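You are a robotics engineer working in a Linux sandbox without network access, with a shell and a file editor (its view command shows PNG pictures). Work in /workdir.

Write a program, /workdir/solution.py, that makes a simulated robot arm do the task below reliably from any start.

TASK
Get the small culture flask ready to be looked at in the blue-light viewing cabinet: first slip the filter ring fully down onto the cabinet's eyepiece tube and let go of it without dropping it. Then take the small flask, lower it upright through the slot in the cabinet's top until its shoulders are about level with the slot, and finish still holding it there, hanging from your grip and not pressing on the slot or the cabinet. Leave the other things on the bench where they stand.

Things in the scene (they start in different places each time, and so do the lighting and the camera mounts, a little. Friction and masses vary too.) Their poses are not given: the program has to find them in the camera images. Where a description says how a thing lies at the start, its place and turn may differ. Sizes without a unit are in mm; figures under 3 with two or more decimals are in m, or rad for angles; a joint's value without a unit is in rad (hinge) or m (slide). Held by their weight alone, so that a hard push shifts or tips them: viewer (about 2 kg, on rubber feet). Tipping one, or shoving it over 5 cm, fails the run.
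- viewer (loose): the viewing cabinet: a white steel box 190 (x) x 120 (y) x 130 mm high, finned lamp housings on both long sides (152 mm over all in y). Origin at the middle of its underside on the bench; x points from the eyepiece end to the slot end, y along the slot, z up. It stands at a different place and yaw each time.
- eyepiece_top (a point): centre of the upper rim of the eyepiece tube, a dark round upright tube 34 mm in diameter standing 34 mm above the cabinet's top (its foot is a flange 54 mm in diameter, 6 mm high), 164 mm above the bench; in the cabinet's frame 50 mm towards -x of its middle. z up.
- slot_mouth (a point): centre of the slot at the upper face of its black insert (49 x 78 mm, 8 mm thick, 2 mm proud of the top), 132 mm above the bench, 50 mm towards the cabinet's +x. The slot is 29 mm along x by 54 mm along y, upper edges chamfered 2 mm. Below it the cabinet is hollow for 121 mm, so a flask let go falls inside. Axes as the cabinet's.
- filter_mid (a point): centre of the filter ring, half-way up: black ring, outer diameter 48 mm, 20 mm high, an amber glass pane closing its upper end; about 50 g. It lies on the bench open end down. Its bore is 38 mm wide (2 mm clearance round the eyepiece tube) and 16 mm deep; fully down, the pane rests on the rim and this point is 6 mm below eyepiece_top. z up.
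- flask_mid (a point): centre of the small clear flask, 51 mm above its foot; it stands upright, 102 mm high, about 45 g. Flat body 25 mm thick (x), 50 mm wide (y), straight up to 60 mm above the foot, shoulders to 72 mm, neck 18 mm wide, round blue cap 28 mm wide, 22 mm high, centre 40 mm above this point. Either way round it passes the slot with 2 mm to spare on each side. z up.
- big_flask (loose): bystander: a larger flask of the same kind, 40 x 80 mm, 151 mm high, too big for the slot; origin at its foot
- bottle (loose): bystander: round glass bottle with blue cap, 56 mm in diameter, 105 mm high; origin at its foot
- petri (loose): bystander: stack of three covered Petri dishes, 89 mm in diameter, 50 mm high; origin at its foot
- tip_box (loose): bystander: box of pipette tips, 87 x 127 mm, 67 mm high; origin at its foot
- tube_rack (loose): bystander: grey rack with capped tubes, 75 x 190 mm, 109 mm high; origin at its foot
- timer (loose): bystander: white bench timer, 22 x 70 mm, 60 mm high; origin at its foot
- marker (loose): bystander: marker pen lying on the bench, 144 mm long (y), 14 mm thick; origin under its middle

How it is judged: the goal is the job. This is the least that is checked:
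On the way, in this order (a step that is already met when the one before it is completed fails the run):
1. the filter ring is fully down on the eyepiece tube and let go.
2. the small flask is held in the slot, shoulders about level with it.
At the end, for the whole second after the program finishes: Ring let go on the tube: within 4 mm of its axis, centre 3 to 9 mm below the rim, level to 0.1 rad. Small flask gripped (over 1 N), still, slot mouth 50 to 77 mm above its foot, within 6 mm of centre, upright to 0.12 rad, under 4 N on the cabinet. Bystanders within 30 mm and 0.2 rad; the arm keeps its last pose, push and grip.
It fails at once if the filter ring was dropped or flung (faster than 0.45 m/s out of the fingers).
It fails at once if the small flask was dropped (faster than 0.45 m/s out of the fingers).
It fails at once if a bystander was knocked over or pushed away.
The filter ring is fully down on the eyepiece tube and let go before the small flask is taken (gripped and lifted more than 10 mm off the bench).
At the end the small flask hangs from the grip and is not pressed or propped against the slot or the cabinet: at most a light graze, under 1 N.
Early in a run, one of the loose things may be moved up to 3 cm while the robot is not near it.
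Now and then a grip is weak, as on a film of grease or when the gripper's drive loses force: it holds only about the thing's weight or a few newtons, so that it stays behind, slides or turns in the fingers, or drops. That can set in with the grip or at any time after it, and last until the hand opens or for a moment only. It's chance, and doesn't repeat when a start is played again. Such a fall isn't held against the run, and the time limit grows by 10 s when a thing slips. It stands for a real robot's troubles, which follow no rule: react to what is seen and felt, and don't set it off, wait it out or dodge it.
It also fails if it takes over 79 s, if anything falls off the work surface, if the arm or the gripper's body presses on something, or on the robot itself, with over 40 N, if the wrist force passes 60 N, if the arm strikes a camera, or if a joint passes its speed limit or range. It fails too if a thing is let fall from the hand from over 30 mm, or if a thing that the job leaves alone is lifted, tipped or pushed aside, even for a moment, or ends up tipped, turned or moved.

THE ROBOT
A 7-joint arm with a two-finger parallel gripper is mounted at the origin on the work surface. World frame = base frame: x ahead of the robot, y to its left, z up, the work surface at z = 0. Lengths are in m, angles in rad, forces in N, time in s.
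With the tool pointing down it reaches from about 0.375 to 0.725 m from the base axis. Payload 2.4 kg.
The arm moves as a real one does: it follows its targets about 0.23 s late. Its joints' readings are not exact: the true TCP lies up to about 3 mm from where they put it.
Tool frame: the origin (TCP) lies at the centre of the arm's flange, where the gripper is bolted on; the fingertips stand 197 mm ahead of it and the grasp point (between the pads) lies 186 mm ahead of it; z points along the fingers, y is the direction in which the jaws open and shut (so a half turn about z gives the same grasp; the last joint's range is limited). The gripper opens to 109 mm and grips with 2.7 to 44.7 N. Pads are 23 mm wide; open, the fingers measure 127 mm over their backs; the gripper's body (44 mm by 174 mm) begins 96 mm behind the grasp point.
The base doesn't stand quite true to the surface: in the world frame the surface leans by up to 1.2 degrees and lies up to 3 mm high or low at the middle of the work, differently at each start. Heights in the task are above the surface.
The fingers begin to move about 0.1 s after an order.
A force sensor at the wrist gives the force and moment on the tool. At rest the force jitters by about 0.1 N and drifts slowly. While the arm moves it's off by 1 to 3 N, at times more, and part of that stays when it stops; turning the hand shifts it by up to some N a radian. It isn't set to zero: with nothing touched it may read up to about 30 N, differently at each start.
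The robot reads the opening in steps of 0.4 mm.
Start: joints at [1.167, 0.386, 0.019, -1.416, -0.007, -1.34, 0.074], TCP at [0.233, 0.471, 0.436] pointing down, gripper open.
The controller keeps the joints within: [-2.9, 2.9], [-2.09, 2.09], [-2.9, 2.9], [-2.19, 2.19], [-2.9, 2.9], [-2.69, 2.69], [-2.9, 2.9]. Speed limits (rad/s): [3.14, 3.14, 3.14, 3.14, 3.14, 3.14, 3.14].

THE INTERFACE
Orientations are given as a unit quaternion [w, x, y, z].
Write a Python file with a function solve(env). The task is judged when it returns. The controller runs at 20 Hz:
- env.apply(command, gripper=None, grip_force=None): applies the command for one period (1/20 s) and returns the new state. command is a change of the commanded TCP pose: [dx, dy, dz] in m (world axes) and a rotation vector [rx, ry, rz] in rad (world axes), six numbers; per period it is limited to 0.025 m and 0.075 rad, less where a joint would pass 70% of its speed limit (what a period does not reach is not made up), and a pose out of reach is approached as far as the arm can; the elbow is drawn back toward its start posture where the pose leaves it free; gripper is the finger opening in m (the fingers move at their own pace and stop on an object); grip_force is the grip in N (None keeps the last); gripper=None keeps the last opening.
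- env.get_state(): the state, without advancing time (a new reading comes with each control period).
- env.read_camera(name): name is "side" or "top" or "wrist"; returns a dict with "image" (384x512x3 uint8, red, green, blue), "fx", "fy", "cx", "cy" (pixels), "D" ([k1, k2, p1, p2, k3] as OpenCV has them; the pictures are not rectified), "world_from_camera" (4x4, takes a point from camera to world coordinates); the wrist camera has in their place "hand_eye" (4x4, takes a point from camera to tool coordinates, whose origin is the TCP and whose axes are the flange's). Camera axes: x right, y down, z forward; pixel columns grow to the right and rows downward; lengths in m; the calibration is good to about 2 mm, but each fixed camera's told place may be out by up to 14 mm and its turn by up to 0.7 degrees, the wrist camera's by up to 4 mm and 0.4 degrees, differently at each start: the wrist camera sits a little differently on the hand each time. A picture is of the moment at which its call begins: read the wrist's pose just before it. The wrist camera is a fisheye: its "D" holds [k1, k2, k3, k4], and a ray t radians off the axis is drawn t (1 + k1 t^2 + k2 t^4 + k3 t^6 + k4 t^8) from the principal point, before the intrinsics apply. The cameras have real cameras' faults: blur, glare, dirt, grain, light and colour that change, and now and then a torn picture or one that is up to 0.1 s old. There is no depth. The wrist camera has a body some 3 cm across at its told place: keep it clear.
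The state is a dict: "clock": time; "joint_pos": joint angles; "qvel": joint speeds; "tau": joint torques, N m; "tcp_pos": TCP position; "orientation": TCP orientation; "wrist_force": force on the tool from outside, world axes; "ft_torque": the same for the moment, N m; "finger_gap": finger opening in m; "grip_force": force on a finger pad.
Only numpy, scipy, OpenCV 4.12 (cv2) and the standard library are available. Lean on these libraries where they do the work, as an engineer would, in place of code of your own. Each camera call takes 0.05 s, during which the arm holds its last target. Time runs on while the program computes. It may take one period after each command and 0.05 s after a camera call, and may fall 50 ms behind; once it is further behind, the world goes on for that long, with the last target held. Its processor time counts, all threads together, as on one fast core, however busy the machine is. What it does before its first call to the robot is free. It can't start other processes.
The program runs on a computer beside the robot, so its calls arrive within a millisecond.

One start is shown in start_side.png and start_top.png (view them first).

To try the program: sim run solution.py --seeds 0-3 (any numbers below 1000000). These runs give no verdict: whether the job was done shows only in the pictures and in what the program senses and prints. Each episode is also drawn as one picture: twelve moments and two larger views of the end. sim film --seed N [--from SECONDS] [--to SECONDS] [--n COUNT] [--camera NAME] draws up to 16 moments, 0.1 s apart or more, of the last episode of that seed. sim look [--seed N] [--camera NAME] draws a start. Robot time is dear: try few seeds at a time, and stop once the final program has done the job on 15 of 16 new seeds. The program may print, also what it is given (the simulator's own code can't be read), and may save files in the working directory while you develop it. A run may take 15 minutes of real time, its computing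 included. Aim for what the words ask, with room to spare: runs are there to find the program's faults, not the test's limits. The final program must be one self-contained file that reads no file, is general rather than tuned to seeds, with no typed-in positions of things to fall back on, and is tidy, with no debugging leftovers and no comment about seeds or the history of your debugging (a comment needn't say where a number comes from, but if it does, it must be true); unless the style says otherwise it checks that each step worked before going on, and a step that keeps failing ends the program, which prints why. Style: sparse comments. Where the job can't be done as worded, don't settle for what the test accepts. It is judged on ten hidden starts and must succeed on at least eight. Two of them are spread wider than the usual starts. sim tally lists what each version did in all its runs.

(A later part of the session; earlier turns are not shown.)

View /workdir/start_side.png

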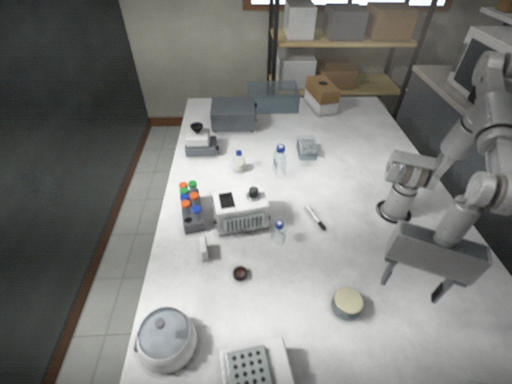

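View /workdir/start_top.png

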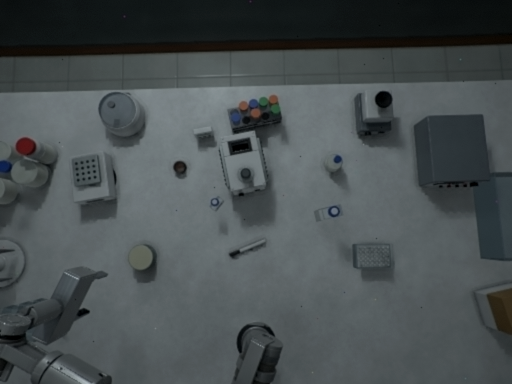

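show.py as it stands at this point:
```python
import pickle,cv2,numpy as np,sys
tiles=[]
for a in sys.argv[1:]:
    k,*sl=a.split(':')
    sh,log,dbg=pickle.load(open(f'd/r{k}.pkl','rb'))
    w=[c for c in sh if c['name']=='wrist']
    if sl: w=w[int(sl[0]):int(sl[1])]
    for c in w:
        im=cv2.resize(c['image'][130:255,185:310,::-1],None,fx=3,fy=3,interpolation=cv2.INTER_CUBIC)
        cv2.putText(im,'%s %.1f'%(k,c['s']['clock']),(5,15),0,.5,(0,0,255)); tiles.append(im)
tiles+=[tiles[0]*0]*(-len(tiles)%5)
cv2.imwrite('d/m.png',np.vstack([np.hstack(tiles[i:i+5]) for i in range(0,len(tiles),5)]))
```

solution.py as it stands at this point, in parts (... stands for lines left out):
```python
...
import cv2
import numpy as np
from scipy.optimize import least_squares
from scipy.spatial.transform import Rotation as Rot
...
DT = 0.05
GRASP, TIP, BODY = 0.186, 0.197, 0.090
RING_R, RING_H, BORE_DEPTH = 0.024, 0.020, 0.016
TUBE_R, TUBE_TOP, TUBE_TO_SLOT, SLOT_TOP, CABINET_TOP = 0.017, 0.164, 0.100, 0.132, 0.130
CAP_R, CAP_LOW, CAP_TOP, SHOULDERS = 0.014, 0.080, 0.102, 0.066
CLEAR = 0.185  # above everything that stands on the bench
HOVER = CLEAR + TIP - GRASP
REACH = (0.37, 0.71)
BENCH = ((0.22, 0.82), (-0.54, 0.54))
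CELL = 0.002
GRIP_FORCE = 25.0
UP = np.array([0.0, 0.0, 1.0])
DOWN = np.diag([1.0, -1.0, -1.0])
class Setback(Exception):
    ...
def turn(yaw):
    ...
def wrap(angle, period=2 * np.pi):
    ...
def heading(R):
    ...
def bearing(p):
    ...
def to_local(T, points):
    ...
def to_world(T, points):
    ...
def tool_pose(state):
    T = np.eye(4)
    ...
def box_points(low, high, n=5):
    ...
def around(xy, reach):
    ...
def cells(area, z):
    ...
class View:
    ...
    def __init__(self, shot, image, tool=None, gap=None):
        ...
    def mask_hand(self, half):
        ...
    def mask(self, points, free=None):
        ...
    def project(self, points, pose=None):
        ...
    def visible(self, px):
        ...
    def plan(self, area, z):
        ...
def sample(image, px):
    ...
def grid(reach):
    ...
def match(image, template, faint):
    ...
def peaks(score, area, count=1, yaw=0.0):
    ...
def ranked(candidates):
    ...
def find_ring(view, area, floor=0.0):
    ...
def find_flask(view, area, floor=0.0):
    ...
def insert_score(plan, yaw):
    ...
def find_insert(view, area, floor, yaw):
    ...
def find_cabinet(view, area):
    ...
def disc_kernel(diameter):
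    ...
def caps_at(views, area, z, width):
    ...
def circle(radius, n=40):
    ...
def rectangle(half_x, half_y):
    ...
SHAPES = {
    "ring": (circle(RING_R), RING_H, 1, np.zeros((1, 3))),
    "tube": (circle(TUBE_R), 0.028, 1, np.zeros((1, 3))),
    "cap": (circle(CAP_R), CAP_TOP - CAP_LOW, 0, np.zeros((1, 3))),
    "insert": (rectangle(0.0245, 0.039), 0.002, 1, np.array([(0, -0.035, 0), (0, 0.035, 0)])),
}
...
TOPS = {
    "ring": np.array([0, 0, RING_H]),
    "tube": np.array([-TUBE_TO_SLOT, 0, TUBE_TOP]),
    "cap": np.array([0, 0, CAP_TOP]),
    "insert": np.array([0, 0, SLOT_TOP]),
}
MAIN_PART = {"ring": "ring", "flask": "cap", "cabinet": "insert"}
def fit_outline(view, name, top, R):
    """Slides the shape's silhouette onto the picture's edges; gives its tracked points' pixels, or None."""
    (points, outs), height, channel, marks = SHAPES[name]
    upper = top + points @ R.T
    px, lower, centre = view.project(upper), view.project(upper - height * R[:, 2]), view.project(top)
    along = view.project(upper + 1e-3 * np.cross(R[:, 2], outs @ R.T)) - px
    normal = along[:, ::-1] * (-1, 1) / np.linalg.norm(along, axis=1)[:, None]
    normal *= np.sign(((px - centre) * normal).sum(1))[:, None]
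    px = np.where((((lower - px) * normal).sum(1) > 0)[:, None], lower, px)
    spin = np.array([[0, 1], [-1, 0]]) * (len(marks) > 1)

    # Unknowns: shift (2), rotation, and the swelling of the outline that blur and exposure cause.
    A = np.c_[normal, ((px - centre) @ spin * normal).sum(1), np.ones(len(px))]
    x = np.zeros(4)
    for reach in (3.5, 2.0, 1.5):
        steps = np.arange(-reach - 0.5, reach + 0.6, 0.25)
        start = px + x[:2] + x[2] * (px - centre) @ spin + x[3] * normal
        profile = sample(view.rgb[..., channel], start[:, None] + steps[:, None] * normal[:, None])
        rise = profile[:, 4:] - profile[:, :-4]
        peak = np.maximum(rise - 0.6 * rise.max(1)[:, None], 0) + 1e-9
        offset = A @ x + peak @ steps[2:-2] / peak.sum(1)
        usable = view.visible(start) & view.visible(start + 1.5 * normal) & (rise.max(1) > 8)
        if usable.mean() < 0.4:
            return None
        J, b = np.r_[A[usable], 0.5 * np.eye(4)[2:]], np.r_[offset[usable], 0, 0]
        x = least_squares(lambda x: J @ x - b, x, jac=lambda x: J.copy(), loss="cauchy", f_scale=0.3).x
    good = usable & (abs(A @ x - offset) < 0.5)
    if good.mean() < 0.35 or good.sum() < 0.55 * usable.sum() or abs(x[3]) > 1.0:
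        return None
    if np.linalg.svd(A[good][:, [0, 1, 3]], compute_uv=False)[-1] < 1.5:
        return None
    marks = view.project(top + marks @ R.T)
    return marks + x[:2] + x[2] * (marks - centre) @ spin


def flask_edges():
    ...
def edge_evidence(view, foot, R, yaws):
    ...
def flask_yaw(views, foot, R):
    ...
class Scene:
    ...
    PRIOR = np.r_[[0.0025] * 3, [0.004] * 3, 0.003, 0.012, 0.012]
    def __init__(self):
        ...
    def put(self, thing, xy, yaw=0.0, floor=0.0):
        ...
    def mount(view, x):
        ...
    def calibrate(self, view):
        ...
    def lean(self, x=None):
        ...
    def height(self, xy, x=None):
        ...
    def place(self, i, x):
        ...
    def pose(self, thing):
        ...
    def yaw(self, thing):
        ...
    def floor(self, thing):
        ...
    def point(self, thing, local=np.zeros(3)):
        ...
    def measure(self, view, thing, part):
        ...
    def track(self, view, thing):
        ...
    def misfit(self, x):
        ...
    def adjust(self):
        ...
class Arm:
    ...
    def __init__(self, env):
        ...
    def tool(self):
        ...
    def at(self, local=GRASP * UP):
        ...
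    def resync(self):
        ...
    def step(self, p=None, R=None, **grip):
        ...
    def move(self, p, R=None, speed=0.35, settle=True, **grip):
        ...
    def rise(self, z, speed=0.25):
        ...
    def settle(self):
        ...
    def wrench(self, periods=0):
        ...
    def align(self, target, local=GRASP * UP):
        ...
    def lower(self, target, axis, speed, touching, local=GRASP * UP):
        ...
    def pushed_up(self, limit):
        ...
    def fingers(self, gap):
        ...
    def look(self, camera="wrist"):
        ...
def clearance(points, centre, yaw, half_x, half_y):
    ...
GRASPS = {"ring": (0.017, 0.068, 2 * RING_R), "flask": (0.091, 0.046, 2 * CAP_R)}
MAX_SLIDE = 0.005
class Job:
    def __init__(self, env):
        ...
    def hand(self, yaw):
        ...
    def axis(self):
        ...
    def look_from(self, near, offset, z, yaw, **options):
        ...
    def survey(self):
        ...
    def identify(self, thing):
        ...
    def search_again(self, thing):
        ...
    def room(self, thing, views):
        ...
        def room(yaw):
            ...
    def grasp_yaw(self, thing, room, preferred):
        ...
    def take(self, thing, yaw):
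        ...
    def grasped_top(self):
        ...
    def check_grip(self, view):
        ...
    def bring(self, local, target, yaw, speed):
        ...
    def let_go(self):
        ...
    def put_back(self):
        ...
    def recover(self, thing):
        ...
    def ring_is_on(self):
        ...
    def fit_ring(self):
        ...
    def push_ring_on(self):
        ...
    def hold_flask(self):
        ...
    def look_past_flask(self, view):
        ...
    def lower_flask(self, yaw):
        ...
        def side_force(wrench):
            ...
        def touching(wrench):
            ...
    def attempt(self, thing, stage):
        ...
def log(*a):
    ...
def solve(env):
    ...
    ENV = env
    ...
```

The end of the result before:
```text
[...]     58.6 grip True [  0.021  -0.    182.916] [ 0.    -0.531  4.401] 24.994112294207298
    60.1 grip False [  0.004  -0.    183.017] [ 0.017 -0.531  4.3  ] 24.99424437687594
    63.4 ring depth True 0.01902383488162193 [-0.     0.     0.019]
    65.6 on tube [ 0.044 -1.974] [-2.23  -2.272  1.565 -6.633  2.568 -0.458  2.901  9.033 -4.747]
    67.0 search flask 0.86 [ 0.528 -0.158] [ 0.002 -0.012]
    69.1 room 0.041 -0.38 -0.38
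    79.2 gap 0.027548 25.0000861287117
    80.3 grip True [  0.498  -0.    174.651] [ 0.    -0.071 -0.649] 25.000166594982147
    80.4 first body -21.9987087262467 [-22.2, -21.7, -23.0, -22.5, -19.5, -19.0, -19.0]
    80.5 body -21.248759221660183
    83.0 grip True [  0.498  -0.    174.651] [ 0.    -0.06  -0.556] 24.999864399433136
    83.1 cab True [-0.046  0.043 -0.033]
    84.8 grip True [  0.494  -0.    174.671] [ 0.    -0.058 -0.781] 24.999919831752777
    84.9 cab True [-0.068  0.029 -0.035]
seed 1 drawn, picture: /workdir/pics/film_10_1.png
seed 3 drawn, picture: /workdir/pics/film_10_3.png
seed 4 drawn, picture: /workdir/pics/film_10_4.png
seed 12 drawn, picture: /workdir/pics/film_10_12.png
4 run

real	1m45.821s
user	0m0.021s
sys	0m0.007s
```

```bash
cd /workdir; ls d; cat > t4.py <<'E'
from solution import *
import pickle,sys
tiles=[]
for k in sys.argv[1:]:
  sh,lg,dbg=pickle.load(open(f'd/r{k}.pkl','rb'))
  for c in sh:
    if c['name']=='wrist' and c['s']['clock']<17.5 and c['s']['finger_gap']<.07 and (c['s']['finger_gap']<.05 or c['s']['tcp_pos'][2]<.26):
        im=c['image'][185:240,220:275,::-1]; im=(255*(im/im.max())**.7).astype('uint8')
        im=cv2.resize(im,None,fx=8,fy=8,interpolation=cv2.INTER_CUBIC)
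        cv2.putText(im,'%s %.1f'%(k,c['s']['clock']),(5,15),0,.5,(0,0,255)); tiles.append(im)
tiles+=[tiles[0]*0]*(-len(tiles)%4)
cv2.imwrite('d/m.png',np.vstack([np.hstack(tiles[i:i+4]) for i in range(0,len(tiles),4)]))
E
python3 t4.py 6961 8674 3025
```

View /workdir/d/m.png

```text
m.png
m2.png
p0.pkl
q0.pkl
r0.pkl
r1.pkl
r2.pkl
r3025.pkl
r6961.pkl
r8674.pkl
side.png
top.png
wrist.png
```

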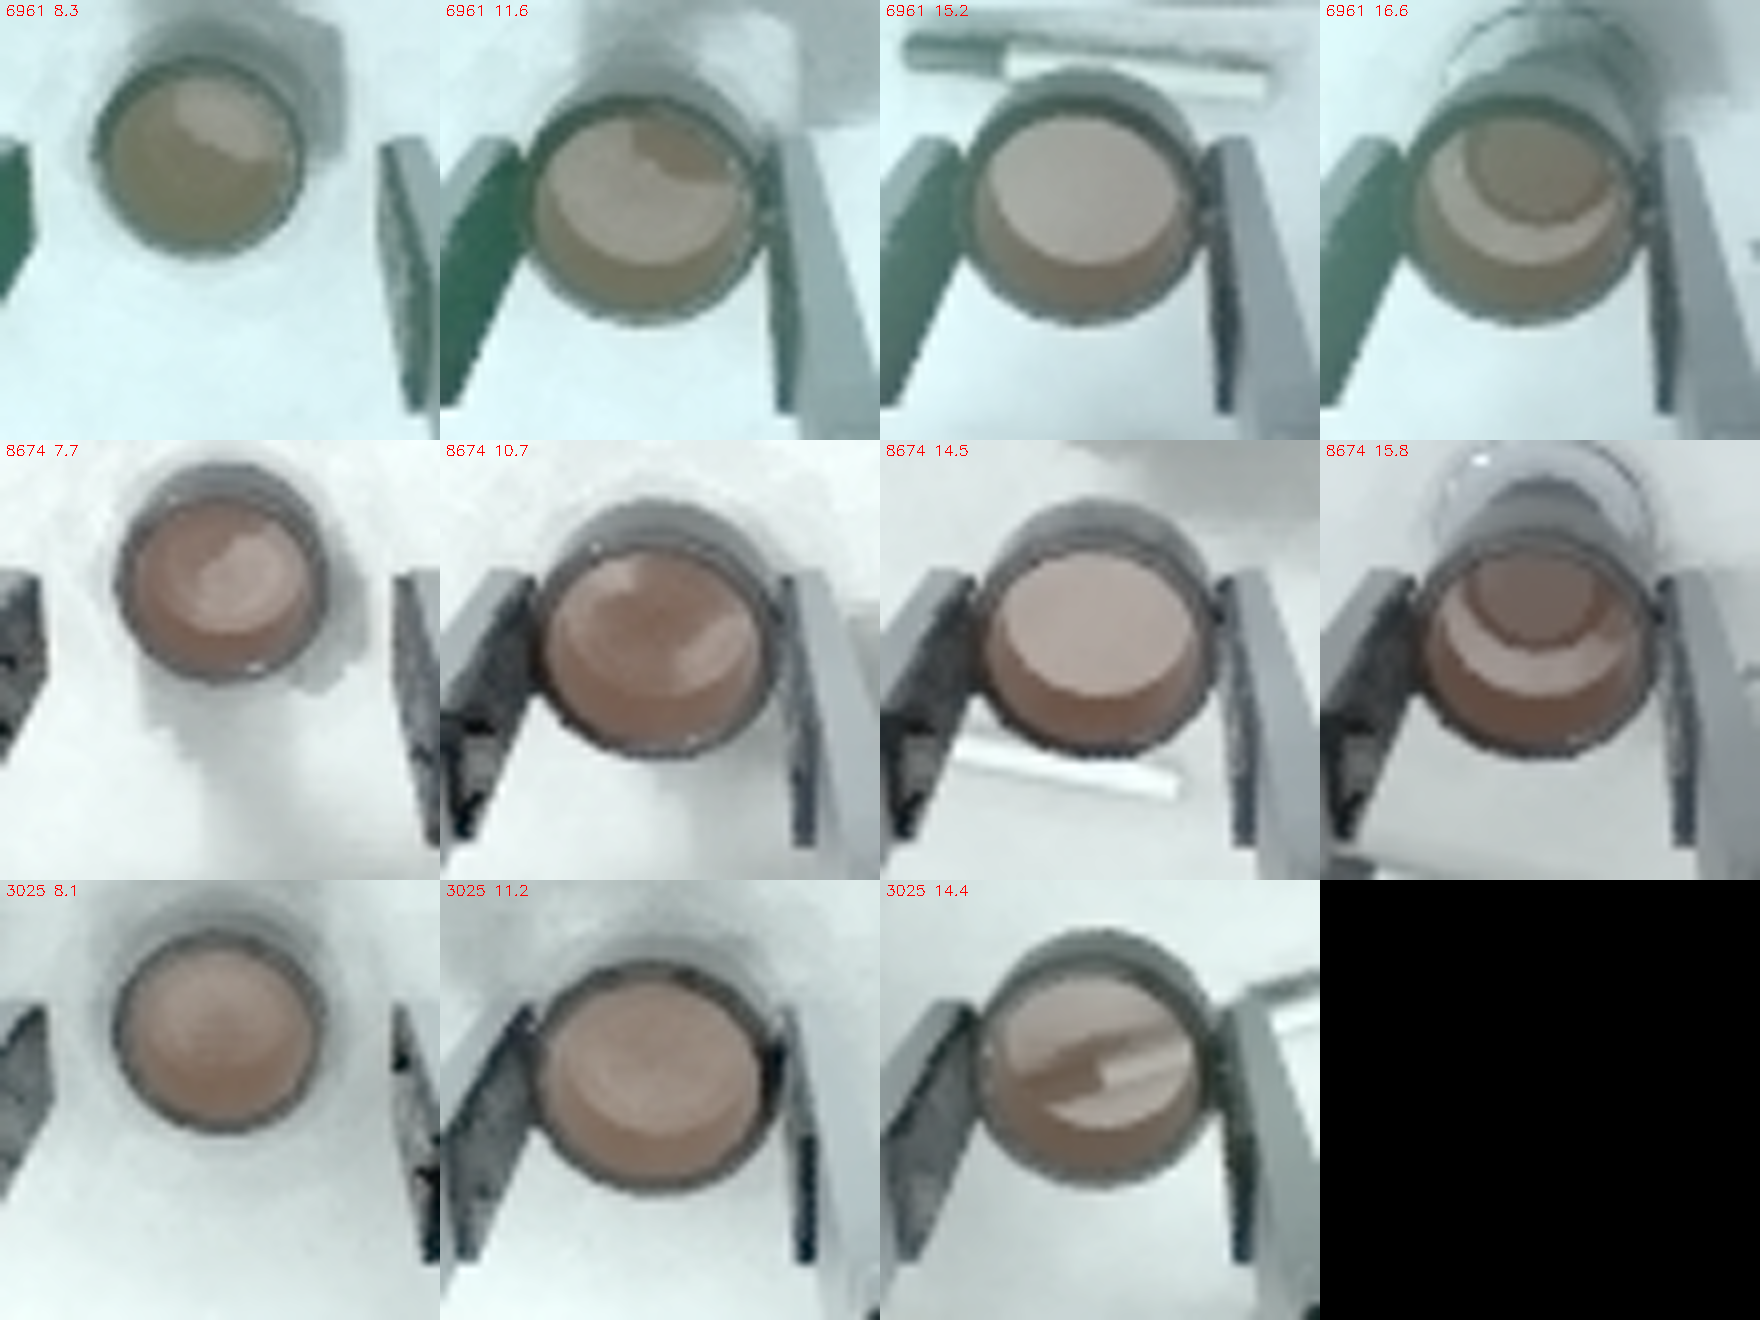

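```bash
cd /workdir; python3 - <<'E'
s=open('solution.py').read()
old=s[s.index("    px = np.where((((lower - px)"):s.index("    spin = np.array")]
s=s.replace(old,'''    wall = ((lower - px) * normal).sum(1)
    if name == "ring":
        # Its glossy wall may look like the bench, so either of the wall's edges may be the one that shows.
        rim, foot = (wall < 0.6) | (wall > 2.5), wall > 2.5
        px, normal = np.r_[px[rim], lower[foot]], np.r_[normal[rim], normal[foot]]
    else:
        px = np.where(wall[:, None] > 0, lower, px)
''')
s=s.replace("if usable.mean() < 0.4:","if usable.sum() < 0.35 * len(points):")
s=s.replace("if good.mean() < 0.35 or good.sum() < 0.55 * usable.sum()","if good.sum() < max(0.35 * len(points), 0.5 * usable.sum())")
s=s.replace("np.r_[A[usable], 0.5 * np.eye(4)[2:]], np.r_[offset[usable], 0, 0]","np.r_[A[usable], np.tile(0.5 * np.eye(4)[2:], (4, 1))], np.r_[offset[usable], np.zeros(8)]")
s=s.replace("    if good.sum() < max","    view.dbg = (px + offset[:, None] * normal, good, usable, x)\n    if good.sum() < max")
open('solution.py','w').write(s)
E
cat > t5.py <<'E'
import solution
from solution import *
import pickle,sys
solution.log=lambda *a:None
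np.set_printoptions(precision=2,suppress=True,linewidth=200)
tiles=[]
def tile(v,ok,txt):
    q,good,us,x=v.dbg; u,w=q.mean(0).astype(int)
    im=v.rgb[w-22:w+22,u-22:u+22,::-1]; im=cv2.resize((255*(im/im.max())**.7).astype('uint8'),None,fx=6,fy=6,interpolation=cv2.INTER_CUBIC)
    for p,g,a in zip(q,good,us): cv2.circle(im,tuple(((p-(u-22,w-22)+.5)*6).astype(int)),2,(0,255,0) if g else (0,0,255) if a else (255,0,0),-1)
    cv2.putText(im,txt+' %s %.2f'%(ok,x[3]),(3,14),0,.5,(0,0,0)); tiles.append(im)
for k in sys.argv[1:]:
    sh,lg,dbg=pickle.load(open(f'd/r{k}.pkl','rb'))
    top=View(sh[0],sh[0]['image']); S=Scene()
    S.put('ring',find_ring(top,BENCH)[0][1]); S.put('cabinet',*find_cabinet(top,BENCH)[0][1:]); S.put('flask',find_flask(top,BENCH)[0][1])
    tg=next(s for s,c,kk in lg if s['grip_force']>5); W=[(c['s'],View(c,c['image'],tool_pose(c['s']),c['s']['finger_gap'])) for c in sh if c['name']=='wrist']
    held=[]
    for s,v in W:
        if s['clock']<tg['clock']:
            ok=S.track(v,'ring'); tile(v,ok,k)
        elif .04<s['finger_gap']<.049 and s['grip_force']>1 and s['clock']<18:
            held.append(v)
            if s['tcp_pos'][2]>.3: S.track(v,'cabinet'); S.measure(v,'cabinet','tube') if len(held)==2 else 0
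    first=to_local(tool_pose(tg),S.point('ring',TOPS['ring']))*(1,0,1); out=[]
    for v in held:
        S.calibrate(v); px=fit_outline(v,'ring',to_world(v.tool,first),v.tool[:3,:3]@DOWN); tile(v,px is not None,k)
        out.append(None if px is None else (least_squares(lambda yz:v.project(to_world(v.tool,np.r_[first[0],yz]))-px[0],first[1:]).x-first[1:])*1e3)
    print(k,first*1e3,out,S.x[:9]*1e3,S.misfit(S.x))
tiles+=[tiles[0]*0]*(-len(tiles)%7)
cv2.imwrite('d/m.png',np.vstack([np.hstack(tiles[i:i+7]) for i in range(0,len(tiles),7)]))
E
python3 t5.py 6961 8674 3025 2
python3 - <<'E'
import pickle,numpy as np
from solution import *
np.set_printoptions(precision=2,suppress=True,linewidth=200)
for k in (6961,8674):
    sh,lg,dbg=pickle.load(open(f'd/r{k}.pkl','rb'))
    print([(round(s['clock'],2),round(s['grip_force'],1),round(s['finger_gap']*1e3,1)) for s,c,kk in lg if 35<s['clock']<41 and s['grip_force']>0][::2])
    cum=np.cumsum([c[:3] for s,c,kk in lg],0); T=np.array([s['clock'] for s,c,kk in lg]); p0=sh[0]['s']['tcp_pos']
    print([(s['tcp_pos']-p0)*1e3 for s,c,kk in lg[:6]])
    for c in sh[1:12]:
        i=np.searchsorted(T,c['s']['clock'])-1; print(c['s']['clock'],(c['s']['tcp_pos']-p0-cum[i])*1e3)
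E
```

View /workdir/d/m.png

```text
6961 [  0.75   0.   185.02] [array([-0.13, -1.51]), array([-0.04, -1.74]), array([-0.09, -1.28])] [ 0.83  1.32  0.06 -1.8  -0.5   1.88  0.17 -6.6  -4.14] [-0.   -0.   -0.02 -0.05  0.08  0.09 -0.02 -0.03  0.07  0.1   0.05  0.02  0.02  0.13 -0.03 -0.14 -0.11 -0.12]
8674 [  2.11  -0.   180.69] [array([0.13, 1.07]), array([-0.14,  1.4 ]), array([-0.22,  2.05])] [ 0.5  -1.84  0.11 -3.   -0.18  0.7   0.22 17.56  8.2 ] [-0.01 -0.02 -0.01  0.02  0.14 -0.03 -0.08  0.02  0.29 -0.01 -0.01  0.08 -0.12 -0.12 -0.04 -0.11 -0.02  0.19]
3025 [  0.7   -0.   183.62] [array([-0.15,  0.31]), array([-0.46,  3.08])] [-1.04 -1.44 -0.61 -1.76 -0.49  0.04 -0.88 -3.46 -1.  ] [ 0.   -0.   -0.    0.02  0.13 -0.   -0.09 -0.   -0.08 -0.02  0.07 -0.05  0.01  0.05]
2 [  0.77  -0.   182.73] [array([-0.22, -0.24]), array([-0.47, -0.45]), array([-0.47,  0.04])] [ 2.17 -2.3  -0.02 -0.37  1.82 -1.51 -0.03  0.78 10.76] [ 0.09  0.01 -0.06 -0.01 -0.03 -0.02 -0.17 -0.18  0.12 -0.02 -0.08  0.03  0.06  0.    0.08  0.13]
[(36.71, 25.0, 27.5), (36.81, 25.0, 27.5), (36.91, 13.5, 27.5), (37.01, 13.1, 27.5), (37.11, 13.1, 27.5), (37.21, 13.1, 27.5), (37.31, 13.1, 27.5), (37.41, 13.1, 27.5), (37.51, 13.1, 27.5), (37.61, 13.1, 27.5), (37.71, 13.1, 27.5), (37.81, 13.1, 27.5), (38.21, 13.1, 27.5), (38.31, 13.1, 27.5), (38.41, 13.1, 27.5), (38.51, 13.1, 27.5), (38.61, 13.1, 27.5), (38.71, 13.1, 27.5), (38.81, 13.1, 27.5), (38.91, 13.1, 27.5), (39.01, 13.1, 27.5), (39.11, 13.1, 27.5), (39.21, 13.1, 27.5), (39.31, 13.1, 27.5), (39.41, 13.1, 27.5), (39.51, 13.1, 27.5), (39.61, 13.1, 27.5), (39.71, 13.1, 27.5), (39.81, 13.1, 27.5), (39.91, 13.1, 27.5), (40.01, 13.1, 27.5), (40.11, 13.1, 27.5), (40.21, 13.1, 27.5), (40.31, 13.1, 27.5), (40.41, 13.1, 27.5), (40.51, 13.1, 27.5), (40.61, 13.1, 27.5), (40.71, 13.1, 27.5), (40.81, 13.1, 27.5), (40.91, 13.1, 27.5)]
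[array([-0.02,  0.02, -0.  ]), array([-0.02,  0.02, -0.01]), array([-0.04,  0.03, -0.  ]), array([-0.01,  0.02, -0.  ]), array([-0.04,  0.03, -0.  ]), array([-0.01,  0.01,  0.01])]
3.075 [ 2.33 -1.09  2.48]
4.925 [ 1.84 -1.46  2.56]
6.325 [ 2.12 -1.37  2.89]
8.275 [ 2.51 -1.76  3.1 ]
11.625 [ 2.25 -1.37  2.21]
15.225 [ 2.47 -1.56  2.62]
16.575 [ 1.86 -0.39  2.65]
22.475 [ 2.04 -0.49  2.79]
24.125 [ 2.78 -1.96  2.42]
26.0083 [ 2.34 -1.61  2.87]
28.3083 [ 2.35 -1.26  3.01]
[(35.64, 25.0, 27.5), (35.74, 25.0, 27.5), (35.84, 25.0, 27.5), (35.94, 25.0, 27.5), (36.04, 25.0, 27.5), (36.14, 25.0, 27.5), (36.24, 25.0, 27.5), (36.34, 25.0, 27.5), (36.44, 25.0, 27.5), (36.54, 25.0, 27.5), (36.64, 25.0, 27.5), (36.74, 25.0, 27.5), (37.14, 25.0, 27.5), (37.24, 25.0, 27.5), (37.34, 25.0, 27.5), (37.44, 25.0, 27.5), (37.54, 25.0, 27.5), (37.64, 11.2, 27.5), (37.74, 10.9, 27.5), (37.84, 10.9, 27.5), (37.94, 10.9, 27.5), (38.04, 10.9, 27.5), (38.14, 10.9, 27.5), (38.24, 10.9, 27.5), (38.34, 10.9, 27.5), (38.44, 10.9, 27.5), (38.54, 10.9, 27.5), (38.64, 10.9, 27.5), (38.74, 10.9, 27.5), (38.84, 10.9, 27.5), (38.94, 10.9, 27.5), (39.04, 10.9, 27.5), (39.14, 10.9, 27.5), (39.24, 10.9, 27.5), (39.34, 10.9, 27.5), (39.44, 10.9, 27.5), (39.54, 10.9, 27.5), (39.64, 10.9, 27.5), (39.74, 10.9, 27.5), (39.84, 10.9, 27.5), (39.94, 10.9, 27.5), (40.04, 10.9, 27.5), (40.14, 10.9, 27.5), (40.24, 10.9, 27.5), (40.34, 10.9, 27.5), (40.59, 10.9, 27.5), (40.69, 10.9, 27.5), (40.79, 10.9, 27.5), (40.89, 10.9, 27.5), (40.99, 10.9, 27.5)]
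[array([0.01, 0.01, 0.03]), array([0.01, 0.01, 0.02]), array([0.01, 0.01, 0.03]), array([0.01, 0.01, 0.02]), array([0.01, 0.01, 0.03]), array([0.01, 0.01, 0.03])]
2.1417 [ 0.25 -0.17  0.39]
3.8917 [-0.14 -0.48  0.  ]
5.7417 [ 0.14 -0.04  0.77]
7.6917 [ 0.07 -0.4   0.63]
10.6917 [ 0.14 -0.65 -0.05]
14.4917 [0.34 0.16 0.38]
15.7917 [-0.24 -0.45  0.38]
22.2417 [-0.23 -0.48  0.59]
23.9917 [ 0.11 -1.44 -0.63]
25.9917 [ 0.56 -0.48  0.54]
27.6917 [ 0.29 -0.75  0.66]
```

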